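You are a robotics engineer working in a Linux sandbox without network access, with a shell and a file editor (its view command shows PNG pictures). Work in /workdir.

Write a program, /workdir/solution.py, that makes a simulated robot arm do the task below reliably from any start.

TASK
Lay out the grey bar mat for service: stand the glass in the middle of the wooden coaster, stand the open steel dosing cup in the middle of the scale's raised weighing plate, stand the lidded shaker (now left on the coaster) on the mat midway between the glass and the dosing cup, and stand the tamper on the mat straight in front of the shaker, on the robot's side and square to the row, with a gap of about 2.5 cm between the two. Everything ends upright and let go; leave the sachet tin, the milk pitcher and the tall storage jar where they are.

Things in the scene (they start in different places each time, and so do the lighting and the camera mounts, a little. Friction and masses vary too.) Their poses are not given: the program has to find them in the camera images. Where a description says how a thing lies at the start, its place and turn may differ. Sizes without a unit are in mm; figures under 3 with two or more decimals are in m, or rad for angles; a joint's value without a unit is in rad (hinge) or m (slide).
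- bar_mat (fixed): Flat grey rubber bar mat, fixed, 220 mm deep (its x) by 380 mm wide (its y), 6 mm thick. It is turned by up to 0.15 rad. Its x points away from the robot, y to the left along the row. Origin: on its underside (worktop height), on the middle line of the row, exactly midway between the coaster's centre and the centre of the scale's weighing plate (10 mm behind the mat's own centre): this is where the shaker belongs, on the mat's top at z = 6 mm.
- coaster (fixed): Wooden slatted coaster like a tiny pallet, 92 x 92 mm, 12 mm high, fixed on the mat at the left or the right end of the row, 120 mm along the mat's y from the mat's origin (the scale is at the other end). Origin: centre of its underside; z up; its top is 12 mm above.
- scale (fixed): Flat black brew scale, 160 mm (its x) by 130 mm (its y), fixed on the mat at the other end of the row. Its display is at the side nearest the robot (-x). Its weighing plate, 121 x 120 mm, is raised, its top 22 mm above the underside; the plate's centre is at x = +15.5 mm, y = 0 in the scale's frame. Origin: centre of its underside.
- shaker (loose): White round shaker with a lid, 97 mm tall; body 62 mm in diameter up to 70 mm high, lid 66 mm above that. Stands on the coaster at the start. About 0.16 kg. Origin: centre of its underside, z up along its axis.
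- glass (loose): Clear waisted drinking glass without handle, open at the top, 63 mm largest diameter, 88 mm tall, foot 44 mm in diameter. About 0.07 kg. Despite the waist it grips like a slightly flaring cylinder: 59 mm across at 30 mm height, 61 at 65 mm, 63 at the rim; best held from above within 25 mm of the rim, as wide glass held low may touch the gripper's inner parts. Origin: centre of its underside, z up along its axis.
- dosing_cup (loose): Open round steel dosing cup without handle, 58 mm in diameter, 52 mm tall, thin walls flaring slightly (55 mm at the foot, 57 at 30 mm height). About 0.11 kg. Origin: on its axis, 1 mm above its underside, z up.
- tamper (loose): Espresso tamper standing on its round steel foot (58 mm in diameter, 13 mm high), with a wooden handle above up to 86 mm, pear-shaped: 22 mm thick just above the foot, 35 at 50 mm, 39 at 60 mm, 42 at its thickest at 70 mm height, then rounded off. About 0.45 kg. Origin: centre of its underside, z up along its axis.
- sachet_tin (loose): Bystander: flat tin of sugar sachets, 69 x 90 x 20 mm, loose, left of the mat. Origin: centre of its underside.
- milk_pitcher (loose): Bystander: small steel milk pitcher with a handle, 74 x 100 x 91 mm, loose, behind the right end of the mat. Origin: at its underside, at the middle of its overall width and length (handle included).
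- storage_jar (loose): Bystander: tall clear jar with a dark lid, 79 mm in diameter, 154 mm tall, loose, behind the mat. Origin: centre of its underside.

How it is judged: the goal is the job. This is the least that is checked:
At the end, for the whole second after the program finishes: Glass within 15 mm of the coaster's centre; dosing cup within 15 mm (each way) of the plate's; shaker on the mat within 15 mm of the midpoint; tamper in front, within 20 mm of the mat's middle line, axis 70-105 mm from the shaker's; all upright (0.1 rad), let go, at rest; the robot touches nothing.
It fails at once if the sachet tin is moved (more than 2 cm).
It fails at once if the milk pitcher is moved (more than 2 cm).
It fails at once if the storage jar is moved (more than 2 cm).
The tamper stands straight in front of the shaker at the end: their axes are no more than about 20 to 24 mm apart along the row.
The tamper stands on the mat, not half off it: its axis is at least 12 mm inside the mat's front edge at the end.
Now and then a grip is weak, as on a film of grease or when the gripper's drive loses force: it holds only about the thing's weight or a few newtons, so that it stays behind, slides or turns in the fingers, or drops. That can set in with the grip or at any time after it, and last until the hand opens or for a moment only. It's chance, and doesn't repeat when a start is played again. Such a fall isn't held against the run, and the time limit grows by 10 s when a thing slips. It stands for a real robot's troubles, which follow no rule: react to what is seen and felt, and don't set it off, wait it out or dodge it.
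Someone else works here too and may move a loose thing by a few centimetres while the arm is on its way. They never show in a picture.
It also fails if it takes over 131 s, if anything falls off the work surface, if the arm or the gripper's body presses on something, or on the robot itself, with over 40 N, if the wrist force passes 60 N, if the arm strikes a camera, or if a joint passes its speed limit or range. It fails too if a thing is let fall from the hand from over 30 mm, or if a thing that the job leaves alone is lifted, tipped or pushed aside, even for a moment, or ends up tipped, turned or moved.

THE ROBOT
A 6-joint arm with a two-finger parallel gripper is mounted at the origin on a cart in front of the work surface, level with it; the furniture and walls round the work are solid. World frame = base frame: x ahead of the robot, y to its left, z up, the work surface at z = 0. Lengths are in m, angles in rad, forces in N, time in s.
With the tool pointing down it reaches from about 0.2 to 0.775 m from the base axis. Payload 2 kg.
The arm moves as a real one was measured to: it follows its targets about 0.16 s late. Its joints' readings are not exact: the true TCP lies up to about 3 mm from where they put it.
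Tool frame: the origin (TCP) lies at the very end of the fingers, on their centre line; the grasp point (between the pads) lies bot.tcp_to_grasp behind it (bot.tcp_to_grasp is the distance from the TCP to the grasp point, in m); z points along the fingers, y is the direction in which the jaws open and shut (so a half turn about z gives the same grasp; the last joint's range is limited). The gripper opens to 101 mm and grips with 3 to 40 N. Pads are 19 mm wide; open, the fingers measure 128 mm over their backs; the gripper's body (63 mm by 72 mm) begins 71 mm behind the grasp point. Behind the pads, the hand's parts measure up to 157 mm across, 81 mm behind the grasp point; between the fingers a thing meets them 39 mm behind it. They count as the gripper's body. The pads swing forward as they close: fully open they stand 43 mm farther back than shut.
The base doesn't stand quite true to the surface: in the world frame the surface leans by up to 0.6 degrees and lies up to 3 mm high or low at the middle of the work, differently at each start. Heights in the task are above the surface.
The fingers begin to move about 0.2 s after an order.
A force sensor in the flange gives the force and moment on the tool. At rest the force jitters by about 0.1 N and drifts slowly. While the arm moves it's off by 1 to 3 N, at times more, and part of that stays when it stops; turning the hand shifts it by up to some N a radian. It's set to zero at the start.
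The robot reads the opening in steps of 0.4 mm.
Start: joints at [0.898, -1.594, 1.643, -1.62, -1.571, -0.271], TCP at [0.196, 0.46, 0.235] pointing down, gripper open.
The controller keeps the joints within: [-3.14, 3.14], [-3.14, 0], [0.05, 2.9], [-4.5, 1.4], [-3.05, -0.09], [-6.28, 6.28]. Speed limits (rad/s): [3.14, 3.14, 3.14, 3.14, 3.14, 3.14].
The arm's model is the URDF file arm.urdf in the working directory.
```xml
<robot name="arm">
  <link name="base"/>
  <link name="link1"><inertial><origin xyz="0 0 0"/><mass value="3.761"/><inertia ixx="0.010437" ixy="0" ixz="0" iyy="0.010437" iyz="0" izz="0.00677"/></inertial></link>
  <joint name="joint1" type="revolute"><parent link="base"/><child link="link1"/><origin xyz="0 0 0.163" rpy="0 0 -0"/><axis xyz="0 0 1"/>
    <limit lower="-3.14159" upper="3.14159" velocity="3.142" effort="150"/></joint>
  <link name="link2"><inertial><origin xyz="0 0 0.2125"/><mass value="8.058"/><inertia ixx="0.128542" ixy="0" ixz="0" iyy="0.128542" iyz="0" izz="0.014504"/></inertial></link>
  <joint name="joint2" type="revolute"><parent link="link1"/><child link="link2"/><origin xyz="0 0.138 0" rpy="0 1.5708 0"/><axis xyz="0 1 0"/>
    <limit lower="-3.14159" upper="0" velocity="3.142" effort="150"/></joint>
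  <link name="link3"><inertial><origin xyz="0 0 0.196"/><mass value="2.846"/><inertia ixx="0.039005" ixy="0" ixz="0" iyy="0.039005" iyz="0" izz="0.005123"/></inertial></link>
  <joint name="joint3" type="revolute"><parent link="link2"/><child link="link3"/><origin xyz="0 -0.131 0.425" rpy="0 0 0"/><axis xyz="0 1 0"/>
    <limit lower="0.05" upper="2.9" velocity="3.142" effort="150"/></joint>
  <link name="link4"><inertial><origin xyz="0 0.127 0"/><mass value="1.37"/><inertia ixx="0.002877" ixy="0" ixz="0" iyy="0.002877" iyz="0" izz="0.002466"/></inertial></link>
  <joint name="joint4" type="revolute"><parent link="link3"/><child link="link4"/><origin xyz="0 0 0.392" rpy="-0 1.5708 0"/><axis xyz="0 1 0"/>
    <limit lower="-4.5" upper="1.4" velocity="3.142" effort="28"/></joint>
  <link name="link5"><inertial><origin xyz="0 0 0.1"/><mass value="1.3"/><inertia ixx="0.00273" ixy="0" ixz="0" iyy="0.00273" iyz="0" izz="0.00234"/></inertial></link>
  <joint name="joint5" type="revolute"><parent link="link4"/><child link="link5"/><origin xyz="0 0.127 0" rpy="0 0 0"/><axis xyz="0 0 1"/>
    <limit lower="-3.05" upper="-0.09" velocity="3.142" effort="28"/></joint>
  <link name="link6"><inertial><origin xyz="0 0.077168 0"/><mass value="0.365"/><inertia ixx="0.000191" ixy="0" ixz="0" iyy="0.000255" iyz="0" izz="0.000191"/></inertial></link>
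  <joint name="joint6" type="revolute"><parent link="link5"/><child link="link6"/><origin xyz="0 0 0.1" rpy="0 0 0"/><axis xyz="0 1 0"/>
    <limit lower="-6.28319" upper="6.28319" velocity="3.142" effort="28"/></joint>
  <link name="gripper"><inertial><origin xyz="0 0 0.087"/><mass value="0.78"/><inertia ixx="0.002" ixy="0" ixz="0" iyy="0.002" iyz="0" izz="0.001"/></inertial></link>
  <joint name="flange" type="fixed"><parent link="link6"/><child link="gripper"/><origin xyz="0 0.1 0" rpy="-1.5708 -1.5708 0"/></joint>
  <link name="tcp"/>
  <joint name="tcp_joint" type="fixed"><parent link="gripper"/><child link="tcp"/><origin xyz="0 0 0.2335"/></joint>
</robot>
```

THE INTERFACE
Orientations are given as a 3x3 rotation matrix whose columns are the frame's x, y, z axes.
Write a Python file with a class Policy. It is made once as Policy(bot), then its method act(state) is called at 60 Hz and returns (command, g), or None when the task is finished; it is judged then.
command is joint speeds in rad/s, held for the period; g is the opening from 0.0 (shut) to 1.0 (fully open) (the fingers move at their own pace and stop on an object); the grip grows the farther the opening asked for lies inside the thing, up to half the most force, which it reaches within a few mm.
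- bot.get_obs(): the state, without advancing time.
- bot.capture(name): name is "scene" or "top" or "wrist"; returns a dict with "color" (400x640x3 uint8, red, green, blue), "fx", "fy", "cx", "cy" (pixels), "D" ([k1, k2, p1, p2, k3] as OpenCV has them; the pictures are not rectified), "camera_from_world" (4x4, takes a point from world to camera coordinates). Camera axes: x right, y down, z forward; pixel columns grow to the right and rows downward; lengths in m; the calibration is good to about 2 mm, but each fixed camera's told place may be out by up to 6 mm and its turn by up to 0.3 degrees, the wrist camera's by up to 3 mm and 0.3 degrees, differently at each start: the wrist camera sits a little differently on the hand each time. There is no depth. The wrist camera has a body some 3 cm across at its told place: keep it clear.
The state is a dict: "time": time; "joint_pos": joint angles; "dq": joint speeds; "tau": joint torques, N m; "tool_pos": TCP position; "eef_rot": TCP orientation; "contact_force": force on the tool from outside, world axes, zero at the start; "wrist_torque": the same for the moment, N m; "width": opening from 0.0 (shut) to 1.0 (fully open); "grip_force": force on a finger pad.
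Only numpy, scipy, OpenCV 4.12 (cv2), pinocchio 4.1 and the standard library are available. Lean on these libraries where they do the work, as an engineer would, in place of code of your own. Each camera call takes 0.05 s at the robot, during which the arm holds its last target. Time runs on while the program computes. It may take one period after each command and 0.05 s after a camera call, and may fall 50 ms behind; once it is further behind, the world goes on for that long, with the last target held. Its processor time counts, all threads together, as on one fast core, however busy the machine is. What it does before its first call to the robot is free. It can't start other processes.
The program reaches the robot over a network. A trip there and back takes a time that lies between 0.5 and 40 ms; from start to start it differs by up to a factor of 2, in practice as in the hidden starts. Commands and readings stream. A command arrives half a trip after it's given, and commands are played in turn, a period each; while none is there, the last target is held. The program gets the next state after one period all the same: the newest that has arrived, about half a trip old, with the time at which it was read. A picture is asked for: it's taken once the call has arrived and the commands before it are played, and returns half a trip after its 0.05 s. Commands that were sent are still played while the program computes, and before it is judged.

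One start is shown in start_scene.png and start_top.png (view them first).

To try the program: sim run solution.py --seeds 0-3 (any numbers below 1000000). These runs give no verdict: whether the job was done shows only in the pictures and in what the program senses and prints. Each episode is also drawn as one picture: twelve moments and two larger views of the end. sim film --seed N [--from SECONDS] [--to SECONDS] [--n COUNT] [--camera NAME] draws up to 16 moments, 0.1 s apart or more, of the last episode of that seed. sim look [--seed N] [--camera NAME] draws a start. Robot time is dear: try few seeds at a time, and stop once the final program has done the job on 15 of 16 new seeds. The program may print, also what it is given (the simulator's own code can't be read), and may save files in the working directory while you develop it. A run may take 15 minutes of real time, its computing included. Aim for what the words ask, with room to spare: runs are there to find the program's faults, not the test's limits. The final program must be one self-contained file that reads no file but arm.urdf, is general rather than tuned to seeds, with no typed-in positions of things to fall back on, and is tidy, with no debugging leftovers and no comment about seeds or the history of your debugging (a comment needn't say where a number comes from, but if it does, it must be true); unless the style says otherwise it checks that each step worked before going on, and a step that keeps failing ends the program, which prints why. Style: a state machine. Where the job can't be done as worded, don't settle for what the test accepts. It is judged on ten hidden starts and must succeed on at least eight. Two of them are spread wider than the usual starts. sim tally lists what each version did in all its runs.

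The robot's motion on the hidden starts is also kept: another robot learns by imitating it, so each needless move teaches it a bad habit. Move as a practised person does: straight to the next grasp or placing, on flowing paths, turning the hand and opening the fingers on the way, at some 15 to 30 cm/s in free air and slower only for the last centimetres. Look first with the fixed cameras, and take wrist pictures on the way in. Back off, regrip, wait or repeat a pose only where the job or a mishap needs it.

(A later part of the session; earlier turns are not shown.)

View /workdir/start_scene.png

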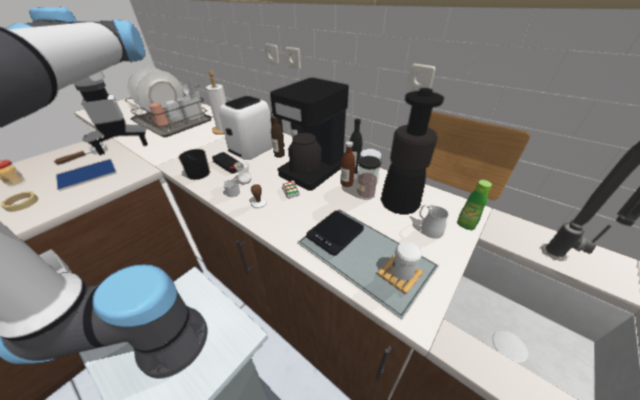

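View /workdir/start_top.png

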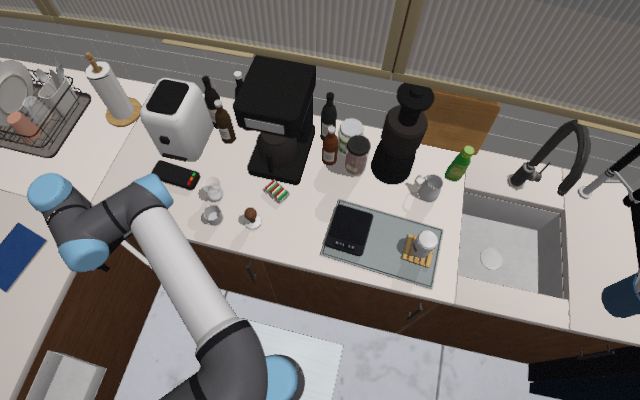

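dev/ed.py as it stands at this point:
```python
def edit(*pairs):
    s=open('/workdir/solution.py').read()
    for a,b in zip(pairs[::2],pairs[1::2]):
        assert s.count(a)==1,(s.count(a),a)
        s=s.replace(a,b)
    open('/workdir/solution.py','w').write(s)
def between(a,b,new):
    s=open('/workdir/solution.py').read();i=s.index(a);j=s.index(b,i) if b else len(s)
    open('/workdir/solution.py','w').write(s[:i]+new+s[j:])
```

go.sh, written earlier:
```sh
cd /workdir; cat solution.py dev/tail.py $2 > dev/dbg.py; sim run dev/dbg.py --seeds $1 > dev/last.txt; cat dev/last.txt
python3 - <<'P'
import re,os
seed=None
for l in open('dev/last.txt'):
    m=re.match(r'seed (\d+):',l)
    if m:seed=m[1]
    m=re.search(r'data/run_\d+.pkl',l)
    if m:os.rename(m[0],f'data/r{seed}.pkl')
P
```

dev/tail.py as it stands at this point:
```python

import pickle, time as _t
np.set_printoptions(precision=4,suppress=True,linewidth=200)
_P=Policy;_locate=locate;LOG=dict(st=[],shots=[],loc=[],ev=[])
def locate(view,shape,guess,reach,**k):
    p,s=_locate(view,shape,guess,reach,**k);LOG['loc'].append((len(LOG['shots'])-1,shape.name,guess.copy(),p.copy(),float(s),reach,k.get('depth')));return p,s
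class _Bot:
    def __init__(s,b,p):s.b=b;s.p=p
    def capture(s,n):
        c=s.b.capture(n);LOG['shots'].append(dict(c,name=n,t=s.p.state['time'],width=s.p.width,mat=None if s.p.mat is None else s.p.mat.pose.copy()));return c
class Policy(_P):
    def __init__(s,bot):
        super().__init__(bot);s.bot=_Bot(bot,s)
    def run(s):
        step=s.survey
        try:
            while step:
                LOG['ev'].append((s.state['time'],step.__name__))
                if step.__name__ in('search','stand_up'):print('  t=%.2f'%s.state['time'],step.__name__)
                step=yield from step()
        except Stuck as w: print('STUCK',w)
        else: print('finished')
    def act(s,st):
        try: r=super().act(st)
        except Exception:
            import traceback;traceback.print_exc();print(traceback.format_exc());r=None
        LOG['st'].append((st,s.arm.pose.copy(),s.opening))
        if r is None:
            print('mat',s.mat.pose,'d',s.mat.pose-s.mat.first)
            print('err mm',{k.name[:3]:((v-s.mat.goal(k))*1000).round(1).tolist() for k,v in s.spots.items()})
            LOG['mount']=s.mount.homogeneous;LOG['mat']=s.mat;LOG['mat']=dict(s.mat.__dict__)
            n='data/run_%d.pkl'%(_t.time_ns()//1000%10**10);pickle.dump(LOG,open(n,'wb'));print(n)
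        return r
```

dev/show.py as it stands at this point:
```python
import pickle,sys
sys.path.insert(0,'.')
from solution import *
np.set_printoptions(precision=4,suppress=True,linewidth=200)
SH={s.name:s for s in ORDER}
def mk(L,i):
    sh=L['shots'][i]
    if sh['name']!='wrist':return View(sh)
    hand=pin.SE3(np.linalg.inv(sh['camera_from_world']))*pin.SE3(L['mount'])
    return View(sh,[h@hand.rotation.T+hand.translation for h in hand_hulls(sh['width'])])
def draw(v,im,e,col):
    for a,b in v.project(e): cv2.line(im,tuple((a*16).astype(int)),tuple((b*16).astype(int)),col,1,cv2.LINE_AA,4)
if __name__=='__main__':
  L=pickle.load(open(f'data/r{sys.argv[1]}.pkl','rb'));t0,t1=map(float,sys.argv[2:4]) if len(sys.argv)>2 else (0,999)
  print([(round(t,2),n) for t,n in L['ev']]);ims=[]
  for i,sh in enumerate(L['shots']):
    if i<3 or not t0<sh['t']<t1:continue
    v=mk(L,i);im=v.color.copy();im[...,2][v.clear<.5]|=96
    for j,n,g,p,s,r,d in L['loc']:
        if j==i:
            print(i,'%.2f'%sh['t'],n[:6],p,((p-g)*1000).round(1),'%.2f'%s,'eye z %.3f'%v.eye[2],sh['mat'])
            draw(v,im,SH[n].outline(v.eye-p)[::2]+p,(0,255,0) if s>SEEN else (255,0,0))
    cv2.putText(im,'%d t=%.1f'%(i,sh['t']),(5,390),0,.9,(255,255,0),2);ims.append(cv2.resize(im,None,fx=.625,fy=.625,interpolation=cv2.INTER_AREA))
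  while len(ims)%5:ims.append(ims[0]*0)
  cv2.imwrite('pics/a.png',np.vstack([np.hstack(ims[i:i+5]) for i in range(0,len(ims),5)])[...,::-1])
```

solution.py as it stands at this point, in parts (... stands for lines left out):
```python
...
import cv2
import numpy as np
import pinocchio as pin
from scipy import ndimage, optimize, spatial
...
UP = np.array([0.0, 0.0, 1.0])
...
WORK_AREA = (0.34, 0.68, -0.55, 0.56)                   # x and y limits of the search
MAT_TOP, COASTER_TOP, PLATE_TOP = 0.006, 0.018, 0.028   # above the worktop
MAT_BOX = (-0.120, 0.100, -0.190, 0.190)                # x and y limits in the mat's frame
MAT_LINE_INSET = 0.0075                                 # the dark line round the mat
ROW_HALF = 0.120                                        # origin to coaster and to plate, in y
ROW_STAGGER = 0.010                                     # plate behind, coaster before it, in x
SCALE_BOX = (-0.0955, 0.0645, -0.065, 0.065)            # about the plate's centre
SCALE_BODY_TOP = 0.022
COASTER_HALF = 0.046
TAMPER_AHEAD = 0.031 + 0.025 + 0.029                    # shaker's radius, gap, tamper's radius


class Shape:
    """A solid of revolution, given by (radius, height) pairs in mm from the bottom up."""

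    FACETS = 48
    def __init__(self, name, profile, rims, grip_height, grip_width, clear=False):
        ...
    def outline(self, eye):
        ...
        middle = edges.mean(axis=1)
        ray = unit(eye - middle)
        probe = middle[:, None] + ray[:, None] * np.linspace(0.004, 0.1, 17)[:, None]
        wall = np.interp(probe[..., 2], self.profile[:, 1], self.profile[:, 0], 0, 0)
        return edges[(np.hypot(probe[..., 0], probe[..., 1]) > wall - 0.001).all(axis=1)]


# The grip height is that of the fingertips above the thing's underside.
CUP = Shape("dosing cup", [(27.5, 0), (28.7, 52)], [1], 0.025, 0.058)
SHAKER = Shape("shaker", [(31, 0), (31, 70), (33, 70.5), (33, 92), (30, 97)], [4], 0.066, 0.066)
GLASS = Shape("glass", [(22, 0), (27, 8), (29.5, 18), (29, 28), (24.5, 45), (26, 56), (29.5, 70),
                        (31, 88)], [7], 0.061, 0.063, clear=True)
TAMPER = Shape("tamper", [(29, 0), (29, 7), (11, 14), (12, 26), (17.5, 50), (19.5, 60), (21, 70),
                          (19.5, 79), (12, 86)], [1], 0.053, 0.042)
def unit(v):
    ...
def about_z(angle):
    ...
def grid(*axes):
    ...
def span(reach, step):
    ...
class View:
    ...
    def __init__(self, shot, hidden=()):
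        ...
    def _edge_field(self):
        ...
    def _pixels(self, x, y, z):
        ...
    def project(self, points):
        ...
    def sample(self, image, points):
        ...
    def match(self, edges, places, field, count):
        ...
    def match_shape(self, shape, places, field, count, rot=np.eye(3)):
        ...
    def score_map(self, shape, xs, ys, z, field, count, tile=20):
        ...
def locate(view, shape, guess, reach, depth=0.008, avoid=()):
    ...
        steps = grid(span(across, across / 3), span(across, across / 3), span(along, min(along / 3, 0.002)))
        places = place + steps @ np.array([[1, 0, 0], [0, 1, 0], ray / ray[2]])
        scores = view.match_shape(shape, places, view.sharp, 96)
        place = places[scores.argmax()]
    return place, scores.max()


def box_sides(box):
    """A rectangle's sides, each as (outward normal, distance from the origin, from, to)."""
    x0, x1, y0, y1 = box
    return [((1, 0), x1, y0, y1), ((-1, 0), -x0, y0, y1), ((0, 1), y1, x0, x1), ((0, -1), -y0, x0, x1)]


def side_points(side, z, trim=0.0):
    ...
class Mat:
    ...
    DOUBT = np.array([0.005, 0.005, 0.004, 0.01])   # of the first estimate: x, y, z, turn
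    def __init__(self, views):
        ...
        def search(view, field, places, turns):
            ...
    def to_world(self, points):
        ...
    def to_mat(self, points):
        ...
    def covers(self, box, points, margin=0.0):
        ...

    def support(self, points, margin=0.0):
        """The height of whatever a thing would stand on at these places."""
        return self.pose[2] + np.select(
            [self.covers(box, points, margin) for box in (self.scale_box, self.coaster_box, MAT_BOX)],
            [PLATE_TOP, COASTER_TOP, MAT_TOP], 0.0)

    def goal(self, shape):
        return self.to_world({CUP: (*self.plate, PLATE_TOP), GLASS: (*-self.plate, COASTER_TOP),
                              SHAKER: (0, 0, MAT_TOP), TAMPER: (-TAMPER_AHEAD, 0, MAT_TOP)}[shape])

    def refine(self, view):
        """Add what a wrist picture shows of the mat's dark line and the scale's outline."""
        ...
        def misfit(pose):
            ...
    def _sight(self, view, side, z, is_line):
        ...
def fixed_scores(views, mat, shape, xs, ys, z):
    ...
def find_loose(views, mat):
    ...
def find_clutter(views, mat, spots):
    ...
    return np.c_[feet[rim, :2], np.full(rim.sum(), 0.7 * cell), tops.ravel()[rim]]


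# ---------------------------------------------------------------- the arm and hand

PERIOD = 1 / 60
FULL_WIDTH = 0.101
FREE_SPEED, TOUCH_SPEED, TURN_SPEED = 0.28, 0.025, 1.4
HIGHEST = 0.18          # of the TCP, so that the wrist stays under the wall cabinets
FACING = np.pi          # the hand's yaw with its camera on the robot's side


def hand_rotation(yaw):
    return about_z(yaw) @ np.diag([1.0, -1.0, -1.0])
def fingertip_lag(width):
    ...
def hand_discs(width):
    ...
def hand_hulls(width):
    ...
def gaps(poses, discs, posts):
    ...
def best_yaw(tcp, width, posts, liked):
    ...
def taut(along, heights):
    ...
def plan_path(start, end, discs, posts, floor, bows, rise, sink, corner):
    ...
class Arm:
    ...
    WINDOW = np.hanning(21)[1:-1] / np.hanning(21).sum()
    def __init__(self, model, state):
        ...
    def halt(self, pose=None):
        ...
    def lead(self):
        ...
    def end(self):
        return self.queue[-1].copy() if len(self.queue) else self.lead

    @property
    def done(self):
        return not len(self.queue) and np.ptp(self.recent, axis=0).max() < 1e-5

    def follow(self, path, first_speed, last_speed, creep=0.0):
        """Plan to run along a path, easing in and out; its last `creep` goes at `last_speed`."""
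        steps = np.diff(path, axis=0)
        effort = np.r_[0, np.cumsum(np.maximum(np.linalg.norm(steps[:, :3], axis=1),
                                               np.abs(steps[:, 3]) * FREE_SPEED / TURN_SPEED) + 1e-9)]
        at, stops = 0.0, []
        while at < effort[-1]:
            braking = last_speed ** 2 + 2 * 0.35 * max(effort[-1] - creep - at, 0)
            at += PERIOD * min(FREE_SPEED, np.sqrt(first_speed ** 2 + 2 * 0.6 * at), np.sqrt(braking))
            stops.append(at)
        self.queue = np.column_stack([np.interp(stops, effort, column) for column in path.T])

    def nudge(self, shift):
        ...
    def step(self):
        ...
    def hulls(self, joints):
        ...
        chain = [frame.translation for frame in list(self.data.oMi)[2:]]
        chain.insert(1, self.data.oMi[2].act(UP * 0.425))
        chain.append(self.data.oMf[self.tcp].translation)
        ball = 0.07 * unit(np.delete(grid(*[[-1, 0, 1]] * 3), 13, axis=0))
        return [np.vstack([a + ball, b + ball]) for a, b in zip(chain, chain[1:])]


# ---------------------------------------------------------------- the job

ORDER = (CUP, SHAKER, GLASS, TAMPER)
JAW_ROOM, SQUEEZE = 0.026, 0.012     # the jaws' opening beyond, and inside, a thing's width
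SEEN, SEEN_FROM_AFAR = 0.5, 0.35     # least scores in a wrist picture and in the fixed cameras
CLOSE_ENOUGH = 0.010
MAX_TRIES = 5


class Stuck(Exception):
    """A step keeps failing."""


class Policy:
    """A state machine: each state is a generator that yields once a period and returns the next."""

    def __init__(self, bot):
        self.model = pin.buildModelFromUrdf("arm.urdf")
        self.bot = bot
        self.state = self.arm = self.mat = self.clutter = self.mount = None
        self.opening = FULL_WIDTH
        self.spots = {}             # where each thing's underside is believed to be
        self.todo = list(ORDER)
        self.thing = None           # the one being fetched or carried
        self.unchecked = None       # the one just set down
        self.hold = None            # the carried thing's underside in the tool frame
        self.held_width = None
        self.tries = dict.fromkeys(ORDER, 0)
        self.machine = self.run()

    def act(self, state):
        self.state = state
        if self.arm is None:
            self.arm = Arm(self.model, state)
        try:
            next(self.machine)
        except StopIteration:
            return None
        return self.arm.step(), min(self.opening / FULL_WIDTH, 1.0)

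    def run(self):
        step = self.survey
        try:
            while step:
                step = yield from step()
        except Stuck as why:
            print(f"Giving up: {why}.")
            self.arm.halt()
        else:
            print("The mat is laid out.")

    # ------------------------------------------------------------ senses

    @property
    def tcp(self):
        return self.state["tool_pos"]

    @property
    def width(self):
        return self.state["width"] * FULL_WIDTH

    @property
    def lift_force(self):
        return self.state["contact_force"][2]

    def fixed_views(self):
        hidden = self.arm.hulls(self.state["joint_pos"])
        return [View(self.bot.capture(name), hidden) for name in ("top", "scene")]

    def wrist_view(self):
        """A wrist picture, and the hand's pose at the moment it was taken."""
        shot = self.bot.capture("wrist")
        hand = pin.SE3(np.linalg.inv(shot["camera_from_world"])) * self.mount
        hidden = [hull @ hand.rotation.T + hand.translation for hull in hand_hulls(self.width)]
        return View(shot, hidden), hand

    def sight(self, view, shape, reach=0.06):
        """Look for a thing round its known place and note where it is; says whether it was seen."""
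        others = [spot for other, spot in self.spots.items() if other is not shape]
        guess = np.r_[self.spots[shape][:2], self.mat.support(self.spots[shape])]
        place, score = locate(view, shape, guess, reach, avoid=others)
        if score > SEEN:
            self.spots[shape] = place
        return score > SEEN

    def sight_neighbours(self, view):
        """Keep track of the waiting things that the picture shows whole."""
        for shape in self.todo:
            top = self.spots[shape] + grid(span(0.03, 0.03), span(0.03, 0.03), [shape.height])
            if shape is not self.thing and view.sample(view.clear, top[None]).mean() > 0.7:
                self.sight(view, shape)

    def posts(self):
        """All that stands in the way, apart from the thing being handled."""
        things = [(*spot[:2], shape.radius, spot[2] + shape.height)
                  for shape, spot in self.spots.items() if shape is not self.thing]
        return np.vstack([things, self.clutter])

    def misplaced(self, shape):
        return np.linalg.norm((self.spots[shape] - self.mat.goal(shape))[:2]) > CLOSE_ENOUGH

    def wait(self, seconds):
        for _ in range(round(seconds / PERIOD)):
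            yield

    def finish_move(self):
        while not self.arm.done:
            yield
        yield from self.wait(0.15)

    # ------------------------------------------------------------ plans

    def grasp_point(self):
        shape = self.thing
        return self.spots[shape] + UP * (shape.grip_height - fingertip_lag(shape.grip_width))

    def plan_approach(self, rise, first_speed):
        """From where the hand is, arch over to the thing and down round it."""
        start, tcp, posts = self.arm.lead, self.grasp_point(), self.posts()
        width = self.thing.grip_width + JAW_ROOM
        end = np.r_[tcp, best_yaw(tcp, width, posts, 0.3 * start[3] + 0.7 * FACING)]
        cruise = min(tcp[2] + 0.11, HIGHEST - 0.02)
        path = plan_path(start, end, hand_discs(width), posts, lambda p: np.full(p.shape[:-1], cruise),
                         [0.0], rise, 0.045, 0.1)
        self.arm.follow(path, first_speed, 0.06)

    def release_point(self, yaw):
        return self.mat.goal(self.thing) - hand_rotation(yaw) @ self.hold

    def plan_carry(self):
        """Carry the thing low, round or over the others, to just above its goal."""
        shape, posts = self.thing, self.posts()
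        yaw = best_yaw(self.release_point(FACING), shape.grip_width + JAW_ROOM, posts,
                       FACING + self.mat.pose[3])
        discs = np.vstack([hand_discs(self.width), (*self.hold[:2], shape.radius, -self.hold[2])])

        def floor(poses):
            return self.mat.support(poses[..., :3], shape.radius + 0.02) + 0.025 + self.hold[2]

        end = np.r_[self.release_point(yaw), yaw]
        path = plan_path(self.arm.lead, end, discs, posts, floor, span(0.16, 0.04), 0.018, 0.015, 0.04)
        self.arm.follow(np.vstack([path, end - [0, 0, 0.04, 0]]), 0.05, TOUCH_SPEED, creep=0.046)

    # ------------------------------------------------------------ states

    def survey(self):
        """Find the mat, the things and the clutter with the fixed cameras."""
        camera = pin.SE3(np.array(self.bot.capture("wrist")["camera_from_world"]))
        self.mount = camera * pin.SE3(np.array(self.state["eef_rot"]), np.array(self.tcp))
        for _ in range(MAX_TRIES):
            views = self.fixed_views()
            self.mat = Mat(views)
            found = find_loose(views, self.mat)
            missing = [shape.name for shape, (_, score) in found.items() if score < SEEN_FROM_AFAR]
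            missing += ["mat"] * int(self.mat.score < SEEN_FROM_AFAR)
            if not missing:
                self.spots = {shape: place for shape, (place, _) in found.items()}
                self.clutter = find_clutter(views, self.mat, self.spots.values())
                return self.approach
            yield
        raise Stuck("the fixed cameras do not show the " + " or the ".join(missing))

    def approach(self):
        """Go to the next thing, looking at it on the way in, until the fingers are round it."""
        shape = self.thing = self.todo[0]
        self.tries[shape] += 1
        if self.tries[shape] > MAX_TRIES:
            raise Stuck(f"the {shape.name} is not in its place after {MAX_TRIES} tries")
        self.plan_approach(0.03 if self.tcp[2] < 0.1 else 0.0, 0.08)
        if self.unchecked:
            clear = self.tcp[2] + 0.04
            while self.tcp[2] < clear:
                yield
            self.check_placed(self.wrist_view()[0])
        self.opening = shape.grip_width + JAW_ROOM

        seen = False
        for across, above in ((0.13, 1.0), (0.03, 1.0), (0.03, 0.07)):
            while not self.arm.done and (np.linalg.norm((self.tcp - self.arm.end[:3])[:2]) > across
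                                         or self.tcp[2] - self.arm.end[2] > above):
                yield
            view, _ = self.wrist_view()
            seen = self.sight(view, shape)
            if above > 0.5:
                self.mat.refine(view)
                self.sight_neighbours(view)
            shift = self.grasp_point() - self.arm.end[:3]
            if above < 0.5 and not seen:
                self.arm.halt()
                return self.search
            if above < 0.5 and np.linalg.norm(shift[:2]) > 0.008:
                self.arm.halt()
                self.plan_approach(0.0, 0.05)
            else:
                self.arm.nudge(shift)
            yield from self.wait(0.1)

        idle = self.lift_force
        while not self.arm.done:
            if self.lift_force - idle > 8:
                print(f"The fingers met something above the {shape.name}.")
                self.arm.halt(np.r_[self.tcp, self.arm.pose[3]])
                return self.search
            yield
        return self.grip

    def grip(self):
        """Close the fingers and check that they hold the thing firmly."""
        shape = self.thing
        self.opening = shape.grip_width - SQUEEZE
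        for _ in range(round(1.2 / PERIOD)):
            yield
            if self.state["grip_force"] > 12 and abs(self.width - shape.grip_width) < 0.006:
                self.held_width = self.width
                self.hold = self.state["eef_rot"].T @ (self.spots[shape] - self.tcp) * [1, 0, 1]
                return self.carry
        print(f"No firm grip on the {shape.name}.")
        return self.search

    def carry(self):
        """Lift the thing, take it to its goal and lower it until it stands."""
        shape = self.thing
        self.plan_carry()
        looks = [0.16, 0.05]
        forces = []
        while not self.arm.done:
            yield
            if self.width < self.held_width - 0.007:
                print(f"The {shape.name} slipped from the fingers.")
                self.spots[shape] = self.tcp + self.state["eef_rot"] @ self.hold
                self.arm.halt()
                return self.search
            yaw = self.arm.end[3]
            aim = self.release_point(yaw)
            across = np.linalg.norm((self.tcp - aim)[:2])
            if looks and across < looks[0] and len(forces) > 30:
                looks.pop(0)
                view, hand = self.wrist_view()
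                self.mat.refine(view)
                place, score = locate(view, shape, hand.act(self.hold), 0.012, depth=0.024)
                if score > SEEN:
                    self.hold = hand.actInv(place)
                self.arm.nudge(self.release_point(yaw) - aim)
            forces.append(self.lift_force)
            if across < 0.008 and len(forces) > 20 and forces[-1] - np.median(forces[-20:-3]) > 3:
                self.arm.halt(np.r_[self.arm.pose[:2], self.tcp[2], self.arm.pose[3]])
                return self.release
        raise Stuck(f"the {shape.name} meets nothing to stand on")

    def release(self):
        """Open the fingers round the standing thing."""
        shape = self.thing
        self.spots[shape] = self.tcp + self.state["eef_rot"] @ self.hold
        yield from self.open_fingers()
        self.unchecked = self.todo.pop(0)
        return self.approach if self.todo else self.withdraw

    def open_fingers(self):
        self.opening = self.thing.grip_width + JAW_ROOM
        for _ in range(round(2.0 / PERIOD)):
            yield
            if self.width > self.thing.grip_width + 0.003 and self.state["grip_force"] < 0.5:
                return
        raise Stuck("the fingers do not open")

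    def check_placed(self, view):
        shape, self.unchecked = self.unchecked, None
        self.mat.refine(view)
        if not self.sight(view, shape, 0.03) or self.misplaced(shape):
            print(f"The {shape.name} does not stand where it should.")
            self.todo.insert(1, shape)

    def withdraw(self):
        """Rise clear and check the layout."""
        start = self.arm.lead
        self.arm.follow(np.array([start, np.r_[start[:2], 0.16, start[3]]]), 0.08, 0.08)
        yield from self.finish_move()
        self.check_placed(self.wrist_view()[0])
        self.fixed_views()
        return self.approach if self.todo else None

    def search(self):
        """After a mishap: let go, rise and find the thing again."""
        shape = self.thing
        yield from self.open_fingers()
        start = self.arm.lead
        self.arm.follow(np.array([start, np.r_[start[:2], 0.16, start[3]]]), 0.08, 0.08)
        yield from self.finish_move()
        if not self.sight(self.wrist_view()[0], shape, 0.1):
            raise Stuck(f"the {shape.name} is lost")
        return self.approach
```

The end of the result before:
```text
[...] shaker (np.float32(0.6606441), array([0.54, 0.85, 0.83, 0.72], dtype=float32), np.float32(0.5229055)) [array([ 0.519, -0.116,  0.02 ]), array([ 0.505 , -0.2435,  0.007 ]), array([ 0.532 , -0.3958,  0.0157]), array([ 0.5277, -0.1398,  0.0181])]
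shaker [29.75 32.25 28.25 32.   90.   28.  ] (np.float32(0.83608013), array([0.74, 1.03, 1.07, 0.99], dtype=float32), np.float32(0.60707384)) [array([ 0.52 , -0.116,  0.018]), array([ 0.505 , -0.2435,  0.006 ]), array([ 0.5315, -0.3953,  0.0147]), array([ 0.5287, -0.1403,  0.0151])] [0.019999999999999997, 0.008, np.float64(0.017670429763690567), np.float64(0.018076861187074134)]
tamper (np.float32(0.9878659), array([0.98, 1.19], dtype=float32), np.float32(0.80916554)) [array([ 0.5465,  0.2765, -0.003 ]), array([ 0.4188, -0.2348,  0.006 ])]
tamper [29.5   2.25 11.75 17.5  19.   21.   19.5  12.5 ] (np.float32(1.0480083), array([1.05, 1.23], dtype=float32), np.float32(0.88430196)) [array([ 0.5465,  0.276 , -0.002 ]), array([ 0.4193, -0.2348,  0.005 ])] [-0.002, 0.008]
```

```bash
cd /workdir/dev; python3 - <<'E'
from ed import *
between('# The grip height is','def unit(','''# Profiles are as the cameras see them. The grip height is the fingertips' above the underside.
CUP = Shape("dosing cup", [(27, 0), (28.7, 52)], rims=[1], grip_height=0.024, grip_width=0.057)
SHAKER = Shape("shaker", [(30, 0), (32, 68), (29.5, 71), (32, 90), (28, 97)],
               rims=[3, 4], grip_height=0.067, grip_width=0.064)
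GLASS = Shape("glass", [(19, 0), (26, 8), (28.5, 18), (28, 28), (25.5, 45), (27, 56), (29, 70), (30, 88)],
              rims=[7], grip_height=0.058, grip_width=0.061, clear=True)
TAMPER = Shape("tamper", [(29.3, 0), (29.3, 3), (11, 14), (12, 26), (17.5, 50), (19.3, 60), (21, 70),
                          (19.5, 79), (12.5, 86)], rims=[1], grip_height=0.053, grip_width=0.041)


''')
between('def locate(','def box_sides','''def locate(view, shape, guess, reach, drops=(0.0,), avoid=(), rot=np.eye(3)):
    """Find a shape near `guess` in a wrist picture; gives its place and the score.

    The search covers `reach` to each side, at each of `drops` below the guess.
    """
    step = 0.01 * np.linalg.norm(view.eye - guess - rot[:, 2] * shape.height)
    places = guess + grid(span(reach, step), span(reach, step), np.negative(drops))
    scores = view.match_shape(shape, places, view.soft, 64, rot)
    scores -= np.linalg.norm(places - guess, axis=1)
    for other in avoid:
        scores[np.hypot(*(places - other)[:, :2].T) < 0.045] = -1
    place = places[scores.argmax()]
    for across, along in ((step, span(0.006, 0.002)), (step / 3, span(0.002, 0.001))):
        ray = view.eye - place - rot[:, 2] * shape.height
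        steps = grid(span(across, across / 3), span(across, across / 3), along)
        places = place + steps @ np.array([[1, 0, 0], [0, 1, 0], ray / ray[2]])
        scores = view.match_shape(shape, places, view.sharp, 96, rot)
        place = places[scores.argmax()]
    return place, scores.max()


def tilted(tilt, heading):
    """The rotation that leans an upright thing by `tilt` towards `heading`."""
    return pin.exp3(tilt * np.array([-np.sin(heading), np.cos(heading), 0.0]))


def locate_fallen(view, mat, shape, guess, reach, avoid):
    """Find a thing that may stand, lean on an edge or lie; gives place, rotation and score."""
    attitudes = [(0.0, 0.0)]
    attitudes += [(0.25, heading) for heading in np.arange(8) * np.pi / 4]
    attitudes += [(np.pi / 2, heading) for heading in np.arange(36) * np.pi / 18]
    middles = guess * [1, 1, 0] + grid(span(reach, 0.004), span(reach, 0.004), [0.0])
    for other in avoid:
        middles = middles[np.hypot(*(middles - other)[:, :2].T) > 0.045]
    middles[:, 2] = mat.support(middles, 0.01)
    tiles = np.unique(middles[:, :2] // 0.08, axis=0, return_inverse=True)[1].ravel()
    rough = []
    for tile in range(tiles.max() + 1):
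        for tilt, heading in attitudes:
            rot = tilted(tilt, heading)
            rest = shape.radius if tilt > 1 else shape.height / 2
            places = middles[tiles == tile] + UP * rest - rot[:, 2] * shape.height / 2
            scores = view.match_shape(shape, places, view.soft, 48, rot)
            rough.append((scores.max(), places[scores.argmax()], rot))
    fits = []
    for _, place, rot in sorted(rough, key=lambda fit: -fit[0])[:6]:
        for turn in (0.1, 0.05, 0.025):
            middle = place + rot[:, 2] * shape.height / 2
            turns = [rot @ pin.exp3(w) for w in grid(span(turn, turn), span(turn, turn), [0.0])]
            trials = [(*locate(view, shape, middle - r[:, 2] * shape.height / 2, 0.0, rot=r), r)
                      for r in turns]
            place, score, rot = max(trials, key=lambda fit: fit[1])
        fits.append((place, rot, score))
    return max(fits, key=lambda fit: fit[2])


''')
edit('''    def goal(self, shape):''','''    def level(self, points, radius):
        """Whether a foot of this radius would stand clear of all steps at these places."""
        plate_box = np.array([-1, 1, -1, 1]) * PLATE_HALF + self.plate.repeat(2)
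        tops = [(self.scale_box, plate_box), (self.coaster_box,) * 2, (MAT_BOX,) * 2]
        return np.select([self.covers(outer, points, radius) for outer, _ in tops],
                         [self.covers(inner, points, -radius) for _, inner in tops], True)

    def goal(self, shape):''',
"COASTER_HALF = 0.046","COASTER_HALF, PLATE_HALF = 0.046, 0.060",
"FREE_SPEED, TOUCH_SPEED, TURN_SPEED = 0.28, 0.025, 1.4","FREE_SPEED, CARRY_SPEED, TOUCH_SPEED, TURN_SPEED = 0.28, 0.23, 0.02, 1.4",
"def follow(self, path, first_speed, last_speed, creep=0.0):","def follow(self, path, first_speed, top_speed, last_speed, creep=0.0):",
"* FREE_SPEED / TURN_SPEED","* top_speed / TURN_SPEED","min(FREE_SPEED, np.sqrt","min(top_speed, np.sqrt")
between('# ---------------------------------------------------------------- the job',None,'''# ---------------------------------------------------------------- the job

ORDER = (CUP, SHAKER, GLASS, TAMPER)
JAW_ROOM, SQUEEZE = 0.026, 0.012     # the jaws' opening beyond, and inside, a thing's width
FIRM, WEAK = 12.0, 8.0               # grip forces
SEEN, SEEN_FROM_AFAR = 0.55, 0.33    # least scores in a wrist picture and in the fixed cameras
CLOSE_ENOUGH = 0.009
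LOOK_HEIGHT = 0.16
MAX_TRIES = 6


class Stuck(Exception):
    """A step keeps failing."""


class Policy:
    """A state machine: each state is a generator that yields once a period and returns the next.

    survey -> approach -> grip -> carry -> release -> approach ... -> withdraw.
    A failing grip leads through set_aside and regrip, a lost thing through search.
    """

    def __init__(self, bot):
        self.model = pin.buildModelFromUrdf("arm.urdf")
        self.bot = bot
        self.state = self.arm = self.mat = self.clutter = self.mount = None
        self.opening = FULL_WIDTH
        self.spots = {}             # where each thing's underside is believed to be
        self.todo = list(ORDER)
        self.thing = None           # the one being fetched or carried
        self.lean = np.eye(3)       # its rotation, if it has come to rest against an edge
        self.hold = None            # its underside in the tool frame while it is held
        self.held_width = None
        self.just_placed = None
        self.tries = dict.fromkeys(ORDER, 0)
        self.machine = self.run()

    def act(self, state):
        self.state = state
        if self.arm is None:
            self.arm = Arm(self.model, state)
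        try:
            next(self.machine)
        except StopIteration:
            return None
        return self.arm.step(), min(self.opening / FULL_WIDTH, 1.0)

    def run(self):
        step = self.survey
        try:
            while step:
                step = yield from step()
        except Stuck as why:
            print(f"Giving up: {why}.")
        else:
            print("The mat is laid out.")

    # ------------------------------------------------------------ senses

    @property
    def tcp(self):
        return self.state["tool_pos"]

    @property
    def width(self):
        return self.state["width"] * FULL_WIDTH

    @property
    def lift_force(self):
        return self.state["contact_force"][2]

    @property
    def held_spot(self):
        return self.tcp + self.state["eef_rot"] @ self.hold

    @property
    def dropped(self):
        return self.width < self.held_width - 0.006

    def landed(self, forces):
        """Add the newest force to `forces`; says whether something has begun to push the hand up."""
        forces.append(self.lift_force)
        return len(forces) > 12 and forces[-1] - np.median(forces[-20:-3]) > 3

    def fixed_views(self):
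        hidden = self.arm.hulls(self.state["joint_pos"])
        return [View(self.bot.capture(name), hidden) for name in ("top", "scene")]

    def wrist_view(self):
        """A wrist picture, and the hand's pose at the moment it was taken."""
        shot = self.bot.capture("wrist")
        hand = pin.SE3(np.linalg.inv(shot["camera_from_world"])) * self.mount
        hidden = [hull @ hand.rotation.T + hand.translation for hull in hand_hulls(self.width)]
        return View(shot, hidden), hand

    def others(self, shape):
        return [spot for other, spot in self.spots.items() if other is not shape]

    def sight(self, view, shape, reach=0.06, least=SEEN):
        """Look for a thing round its known place and note where it is; says whether it was seen."""
        guess, rot = self.spots[shape].copy(), self.lean if shape is self.thing else np.eye(3)
        if rot[2, 2] == 1:
            guess[2] = self.mat.support(guess)
        place, score = locate(view, shape, guess, reach, avoid=self.others(shape), rot=rot)
        if score > least:
            self.spots[shape] = place
        return score > least

    def sight_neighbours(self, view):
        """Keep track of the waiting things that the picture shows."""
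        for shape in self.todo[1:]:
            top = self.spots[shape] + grid(span(0.03, 0.03), span(0.03, 0.03), [shape.height])
            if view.sample(view.clear, top[None]).mean() > 0.6:
                self.sight(view, shape, least=SEEN + 0.1)

    def sight_held(self):
        """See how the thing sits in the fingers, and the mat beyond it; gives how far it has slid."""
        view, hand = self.wrist_view()
        self.mat.refine(view)
        place, score = locate(view, self.thing, hand.act(self.hold), 0.007, np.arange(-0.006, 0.032, 0.003))
        if score > SEEN:
            self.hold = hand.actInv(place)
        return self.hold[2] - self.grasp_depth

    def posts(self):
        """All that stands in the way, apart from the thing being handled."""
        things = [(*spot[:2], shape.radius + 0.002, spot[2] + shape.height)
                  for shape, spot in self.spots.items() if shape is not self.thing]
        return np.vstack([things, self.clutter])

    def in_place(self, shape):
        return np.linalg.norm((self.spots[shape] - self.mat.goal(shape))[:2]) < CLOSE_ENOUGH

    # ------------------------------------------------------------ moves

    @property
    def grasp_depth(self):
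        """The TCP's height above the thing's underside in a good grip."""
        return self.thing.grip_height - fingertip_lag(self.thing.grip_width)

    @property
    def open_width(self):
        return self.thing.grip_width + JAW_ROOM + (0.01 if self.lean[2, 2] < 1 else 0.0)

    def grasp_point(self):
        pads = self.thing.grip_height + 0.015
        return self.spots[self.thing] + self.lean[:, 2] * pads + UP * (self.grasp_depth - pads)

    def release_point(self, yaw):
        return self.mat.goal(self.thing) - hand_rotation(yaw) @ self.hold

    def plan_approach(self, liked_yaw, rise, first_speed):
        """From where the hand is, arch over to the thing and down round it."""
        start, tcp, posts = self.arm.lead, self.grasp_point(), self.posts()
        if self.lean[2, 2] < 1:     # closing along the lean stands the thing up
            liked_yaw = np.arctan2(self.lean[1, 2], self.lean[0, 2]) % np.pi + np.pi / 2
        end = np.r_[tcp, best_yaw(tcp, self.open_width, posts, liked_yaw)]
        cruise = min(tcp[2] + min(0.045 + 0.4 * np.linalg.norm((end - start)[:2]), 0.11), LOOK_HEIGHT)
        path = plan_path(start, end, hand_discs(self.open_width), posts,
                         lambda poses: np.full(poses.shape[:-1], cruise), [0.0], rise, 0.045, 0.1)
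        self.arm.follow(path, first_speed, FREE_SPEED, 0.06)

    def plan_carry(self):
        """Carry the thing low, round or over the others, and lower it slowly on to its goal."""
        shape, posts = self.thing, self.posts()
        yaw = best_yaw(self.release_point(FACING), self.open_width, posts, FACING + self.mat.pose[3])
        discs = np.vstack([hand_discs(self.width), (*self.hold[:2], shape.radius, -self.hold[2])])

        def floor(poses):
            return self.mat.support(poses[..., :3], shape.radius + 0.02) + 0.025 + self.hold[2]

        end = np.r_[self.release_point(yaw), yaw]
        path = plan_path(self.arm.lead, end, discs, posts, floor, span(0.16, 0.04), 0.018, 0.015, 0.04)
        self.arm.follow(np.vstack([path, end - [0, 0, 0.02, 0]]), 0.05, CARRY_SPEED, TOUCH_SPEED, 0.028)

    def stop_here(self):
        """Stop a descent at the height that the hand has really reached."""
        self.arm.halt(np.r_[self.arm.pose[:2], self.tcp[2], self.arm.pose[3]])

    def wait(self, seconds):
        for _ in range(round(seconds / PERIOD)):
            yield

    def move_through(self, *points, speed=FREE_SPEED):
        start = self.arm.lead
        self.arm.follow(np.array([start] + [np.r_[p, start[3]] for p in points]), 0.08, speed, 0.06)
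        while not self.arm.done:
            yield

    def open_fingers(self):
        self.opening = self.open_width
        for _ in range(round(2.0 / PERIOD)):
            yield
            if self.width > self.thing.grip_width + 0.003 and self.state["grip_force"] < 0.5:
                return
        raise Stuck("the fingers do not open")

    def count_try(self):
        self.tries[self.thing] += 1
        if self.tries[self.thing] > MAX_TRIES:
            raise Stuck(f"the {self.thing.name} is not in its place after {MAX_TRIES} tries")

    # ------------------------------------------------------------ states

    def survey(self):
        """Find the mat, the things and the clutter with the fixed cameras."""
        camera = pin.SE3(np.array(self.bot.capture("wrist")["camera_from_world"]))
        self.mount = camera * pin.SE3(np.array(self.state["eef_rot"]), np.array(self.tcp))
        for _ in range(MAX_TRIES):
            views = self.fixed_views()
            self.mat = Mat(views)
            found = find_loose(views, self.mat)
            scores = {"mat": self.mat.score} | {shape.name: score for shape, (_, score) in found.items()}
            missing = [name for name, score in scores.items() if score < SEEN_FROM_AFAR]
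            if not missing:
                self.spots = {shape: place for shape, (place, _) in found.items()}
                self.clutter = find_clutter(views, self.mat, self.spots.values())
                return self.approach
            yield
        raise Stuck("the fixed cameras do not show the " + " or the ".join(missing))

    def approach(self):
        """Go to the next thing, looking at it on the way in, until the fingers are round it."""
        shape = self.thing = self.todo[0]
        self.count_try()
        self.plan_approach(0.3 * self.arm.lead[3] + 0.7 * FACING, 0.03 if self.just_placed else 0.0, 0.08)
        if self.just_placed:
            placed, self.just_placed = self.just_placed, None
            clear = self.tcp[2] + 0.035
            while self.tcp[2] < clear and not self.arm.done:
                yield
            if not self.check([placed]):
                return self.search
        self.opening = self.open_width

        # Each look is due once the hand is this near: (sideways, above the grasp).
        looks = [(0.12, np.inf), (0.03, np.inf), (0.02, 0.07)]
        forces, swerves = [], 0
        while len(self.arm.queue) or looks:
            yield
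            offset = self.tcp - self.arm.end[:3]
            forces.append(self.lift_force)
            if forces[-1] - np.median(forces[-20:]) > 9:
                print(f"The fingers met something above the {shape.name}.")
                self.stop_here()
                return self.search
            if not looks or np.hypot(*offset[:2]) > looks[0][0] or offset[2] > looks[0][1]:
                continue
            looks.pop(0)
            view, _ = self.wrist_view()
            before = self.posts()[:3]
            seen = self.sight(view, shape)
            if looks:
                self.mat.refine(view)
                self.sight_neighbours(view)
            elif not seen or swerves > 2:
                print(f"The {shape.name} is not under the hand.")
                return self.search
            shift = self.grasp_point() - self.arm.end[:3]
            moved = max(np.hypot(*shift[:2]), np.hypot(*(self.posts()[:3] - before)[:, :2].T).max())
            if moved < (0.016 if looks else 0.008):
                self.arm.nudge(shift)
            elif len(looks) == 2:
                self.plan_approach(self.arm.end[3], 0.0, 0.2)
            else:
                swerves += 1
                yaw = self.arm.end[3]
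                self.arm.halt()
                self.plan_approach(yaw, 0.0, 0.1)
                looks = [(0.005, 0.06)]
        yield from self.wait(0.12)
        return self.grip

    def grip(self):
        """Close the fingers and check that they hold the thing firmly."""
        shape = self.thing
        self.opening = shape.grip_width - SQUEEZE
        for _ in range(round(1.0 / PERIOD)):
            yield
            if self.state["grip_force"] > FIRM and abs(self.width - shape.grip_width) < 0.006:
                self.held_width, self.lean = self.width, np.eye(3)
                self.hold = self.state["eef_rot"].T @ (self.spots[shape] - self.tcp) * [1, 0, 1]
                return self.carry
        print(f"No firm grip on the {shape.name}.")
        return self.regrip

    def carry(self):
        """Lift the thing, take it to its goal and lower it until it stands."""
        shape = self.thing
        self.plan_carry()
        lifted, forces = self.tcp[2] + 0.016, []
        way = np.linalg.norm((self.arm.end[:3] - self.tcp)[:2])
        looks = [across for across in (np.inf, 0.17) if way > min(across + 0.12, 0.2 if across > 1 else 1)]
        looks.append(0.06)
        while not self.arm.done:
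            yield
            yaw = self.arm.end[3]
            aim = self.release_point(yaw)
            across = np.linalg.norm((self.tcp - aim)[:2])
            if self.dropped:
                print(f"The {shape.name} slipped from the fingers.")
                self.spots[shape] = self.held_spot
                return self.search
            if self.state["grip_force"] < WEAK and (across > 0.008 or looks):
                print(f"The grip on the {shape.name} has gone weak.")
                return self.set_aside
            if looks and across < looks[0] and self.tcp[2] > lifted:
                looks.pop(0)
                lifted = -np.inf
                if self.sight_held() > 0.01:
                    print(f"The {shape.name} is sliding in the fingers.")
                    return self.set_aside
                self.arm.nudge(self.release_point(yaw) - aim)
            low = across < 0.008 and self.tcp[2] < aim[2] + 0.03 and not looks
            if self.landed(forces) and low or low and self.tcp[2] < aim[2] - 0.01:
                break
        self.stop_here()
        return self.release

    def release(self):
        """Open the fingers round the standing thing."""
        self.spots[self.thing] = self.held_spot
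        yield from self.open_fingers()
        self.just_placed = self.todo.pop(0)
        return self.approach if self.todo else self.withdraw

    def check(self, shapes):
        """Check in a wrist picture that things stand at their goals; those that do not are due again."""
        view, _ = self.wrist_view()
        self.mat.refine(view)
        wrong = [shape for shape in shapes if not (self.sight(view, shape, 0.045) and self.in_place(shape))]
        for shape in wrong:
            print(f"The {shape.name} is not seen standing in its place.")
        self.todo[:0] = wrong
        return not wrong

    def withdraw(self):
        """Rise clear to where the whole row shows, and check the layout."""
        start = self.arm.lead[:3]
        above = np.r_[((start + self.mat.goal(SHAKER)) / 2)[:2], LOOK_HEIGHT + 0.01]
        self.just_placed = None
        yield from self.move_through(start + UP * 0.06, above)
        yield from self.wait(0.1)
        return None if self.check(ORDER) else self.search

    def set_aside(self):
        """The grip is failing: stand the thing on the nearest level, free place."""
        shape = self.thing
        self.arm.halt()
        start = self.arm.lead
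        shifts = grid(span(0.1, 0.005), span(0.1, 0.005), [0.0])
        places = start[:3] + hand_rotation(start[3]) @ self.hold + shifts
        discs = np.vstack([hand_discs(self.open_width)[:4], (0, 0, shape.radius, 0)])
        posts = self.posts()
        posts = posts[np.hypot(*(posts[:, :2] - start[:2]).T) < 0.22]
        room = gaps(np.c_[places, np.full(len(places), start[3])], discs, posts).min(axis=(1, 2), initial=1)
        good = self.mat.level(places, shape.profile[0, 0] + 0.003) & (room > 0.004)
        good &= places[:, 0] > WORK_AREA[0] + shape.radius
        ground = self.mat.support(places)
        climb = np.maximum(ground + 0.012 - places[:, 2], 0) * shifts.any(axis=1)
        best = np.argmin(np.linalg.norm(shifts, axis=1) + 4 * climb + ~good)
        over = start + np.r_[shifts[best] + UP * climb[best], 0]
        down = np.r_[over[:2], ground[best] + self.grasp_depth - 0.003, over[3]]
        self.arm.follow(np.array([start, start + [0, 0, climb[best], 0], over, down]),
                        0.1, CARRY_SPEED, 1.5 * TOUCH_SPEED, max(over[2] - down[2], 0))
        forces = []
        while not self.arm.done and not self.dropped:
            yield
            if self.landed(forces) and np.linalg.norm((self.tcp - down[:3])[:2]) < 0.005:
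                self.stop_here()
        self.spots[shape] = self.held_spot
        return self.search if self.dropped else self.regrip

    def regrip(self):
        """Let go of the standing thing and, if it is still between the fingers, take it afresh."""
        shape = self.thing
        self.count_try()
        yield from self.open_fingers()
        yield from self.wait(0.15)
        if not self.sight(self.wrist_view()[0], shape, 0.03):
            return self.search
        if np.linalg.norm((self.grasp_point() - self.tcp)[:2]) > 0.012:
            return self.search
        yield from self.move_through(self.grasp_point(), speed=0.08)
        return self.grip

    def search(self):
        """After a mishap: let go, rise and find the thing again."""
        shape = self.thing = self.todo[0]
        self.lean = np.eye(3)
        self.arm.halt()
        self.opening = max(self.width, self.open_width)
        start = self.arm.lead[:3]
        above = np.r_[self.spots[shape][:2], LOOK_HEIGHT]
        yield from self.move_through(np.r_[start[:2], max(start[2], LOOK_HEIGHT - 0.03)], above)
        yield from self.wait(0.15)
        view, _ = self.wrist_view()
        if not self.sight(view, shape, 0.09, SEEN + 0.15):
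            place, rot, score = locate_fallen(view, self.mat, shape, self.spots[shape], 0.12,
                                              self.others(shape))
            if score < SEEN:
                raise Stuck(f"the {shape.name} is lost")
            if rot[2, 2] < 0.8:
                raise Stuck(f"the {shape.name} has fallen over")
            self.spots[shape] = place
            if rot[2, 2] < 0.993:
                self.lean = rot
        if self.in_place(shape) and self.lean[2, 2] == 1:
            self.todo.pop(0)
            return self.approach if self.todo else None
        return self.approach
''')
E
sed -i 's/def locate(view,shape,guess,reach,\*\*k):/def locate(view,shape,guess,reach,*a,**k):/; s/_locate(view,shape,guess,reach,\*\*k);LOG/_locate(view,shape,guess,reach,*a,**k)\n    if reach>0:LOG/; s/k.get(.depth.)));return p,s/k.get("rot",np.eye(3))))\n    return p,s/; s/in(.search.,.stand_up.)/in("search","stand_up","set_aside","regrip")/' tail.py
sed -i 's/SH\[n\].outline(v.eye-p)\[::2\]+p/SH[n].outline(d.T@(v.eye-p))[::2]@d.T+p/' show.py
cd ..; bash dev/go.sh 2-7
```

```text
seed 2: ran (37.01 s, 0.35 s of it while the program computed)
  peaks (forces smoothed over 0.04 s; joint_speed as a share of its limit): {'wrist_N': 28.29, 'joint_speed': 0.54}; upsets: ['glass was moved 19 mm at 2.4 s']
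  printed:
    The glass is sliding in the fingers.
      t=16.19 set_aside
      t=17.51 regrip
    The tamper is sliding in the fingers.
      t=27.96 set_aside
      t=28.53 regrip
    finished
    mat [ 0.5112 -0.2701 -0.0013 -0.1263] d [ 0.0017 -0.0038 -0.0013 -0.0013]
    err mm {'tam': [-1.0, -0.3, -6.0], 'dos': [-5.8, -0.6, 5.0], 'gla': [-0.2, -3.7, -6.0], 'sha': [-0.5, -0.6, -3.0]}
    data/run_2633932586.pkl
seed 3: ran (31.82 s, 0.65 s of it while the program computed)
  peaks (forces smoothed over 0.04 s; joint_speed as a share of its limit): {'wrist_N': 17.6, 'joint_speed': 0.62}; upsets: ['glass was moved 25 mm at 2.0 s']
  printed:
    finished
    mat [ 0.5345 -0.2806 -0.0001  0.0249] d [ 0.0002 -0.0034 -0.0001 -0.0051]
    err mm {'tam': [-0.2, -1.1, -7.0], 'dos': [1.5, 8.7, -8.0], 'gla': [-1.8, -0.3, -2.0], 'sha': [0.8, 0.1, -4.0]}
    data/run_2601004113.pkl
seed 4: ran (33.88 s, 0.28 s of it while the program computed)
  peaks (forces smoothed over 0.04 s; joint_speed as a share of its limit): {'wrist_N': 18.7, 'joint_speed': 0.51}
  printed:
    The glass is sliding in the fingers.
      t=16.78 set_aside
      t=18.75 regrip
    finished
    mat [ 0.551  -0.1901  0.0024 -0.1232] d [ 0.002  -0.0066  0.0024  0.0018]
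    err mm {'tam': [-0.3, -0.6, -6.0], 'dos': [-3.7, 5.8, 0.0], 'gla': [1.8, -1.4, -2.0], 'sha': [-0.5, -0.3, -4.0]}
    data/run_2615378629.pkl
seed 5: ran (29.59 s, 0.34 s of it while the program computed)
  peaks (forces smoothed over 0.04 s; joint_speed as a share of its limit): {'wrist_N': 18.17, 'joint_speed': 0.48}
  printed:
    finished
    mat [ 0.556  -0.1508 -0.0013 -0.07  ] d [-0.001  -0.0023 -0.0013 -0.    ]
    err mm {'tam': [-1.9, -0.6, -6.0], 'dos': [-1.9, 0.8, 0.0], 'gla': [-0.0, 3.3, -4.0], 'sha': [-1.2, 3.6, -4.0]}
    data/run_2608734753.pkl
seed 6: ran (30.13 s, 0.28 s of it while the program computed)
  peaks (forces smoothed over 0.04 s; joint_speed as a share of its limit): {'wrist_N': 16.42, 'joint_speed': 0.4}
  printed:
    finished
    mat [ 0.5753 -0.2195  0.0058 -0.0383] d [-0.005  -0.005   0.0058  0.0017]
    err mm {'tam': [-1.9, -0.6, -5.0], 'dos': [1.2, -2.6, -4.0], 'gla': [2.5, 2.9, -5.0], 'sha': [0.7, -0.3, -3.0]}
    data/run_2666254623.pkl
seed 7: ran (31.17 s, 0.33 s of it while the program computed)
  peaks (forces smoothed over 0.04 s; joint_speed as a share of its limit): {'wrist_N': 16.29, 'joint_speed': 0.51}
  printed:
    finished
    mat [ 0.5402 -0.2325  0.001   0.0025] d [ 0.0017 -0.0055  0.001   0.0025]
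    err mm {'tam': [1.1, -1.2, -7.0], 'dos': [-4.1, 0.1, 4.0], 'gla': [0.4, -4.8, -6.0], 'sha': [0.4, -0.6, -3.0]}
    data/run_2677629875.pkl
seed 2 drawn, picture: /workdir/pics/film_34_2.png
seed 3 drawn, picture: /workdir/pics/film_34_3.png
seed 4 drawn, picture: /workdir/pics/film_34_4.png
seed 5 drawn, picture: /workdir/pics/film_34_5.png
seed 6 drawn, picture: /workdir/pics/film_34_6.png
seed 7 drawn, picture: /workdir/pics/film_34_7.png
6 run
```

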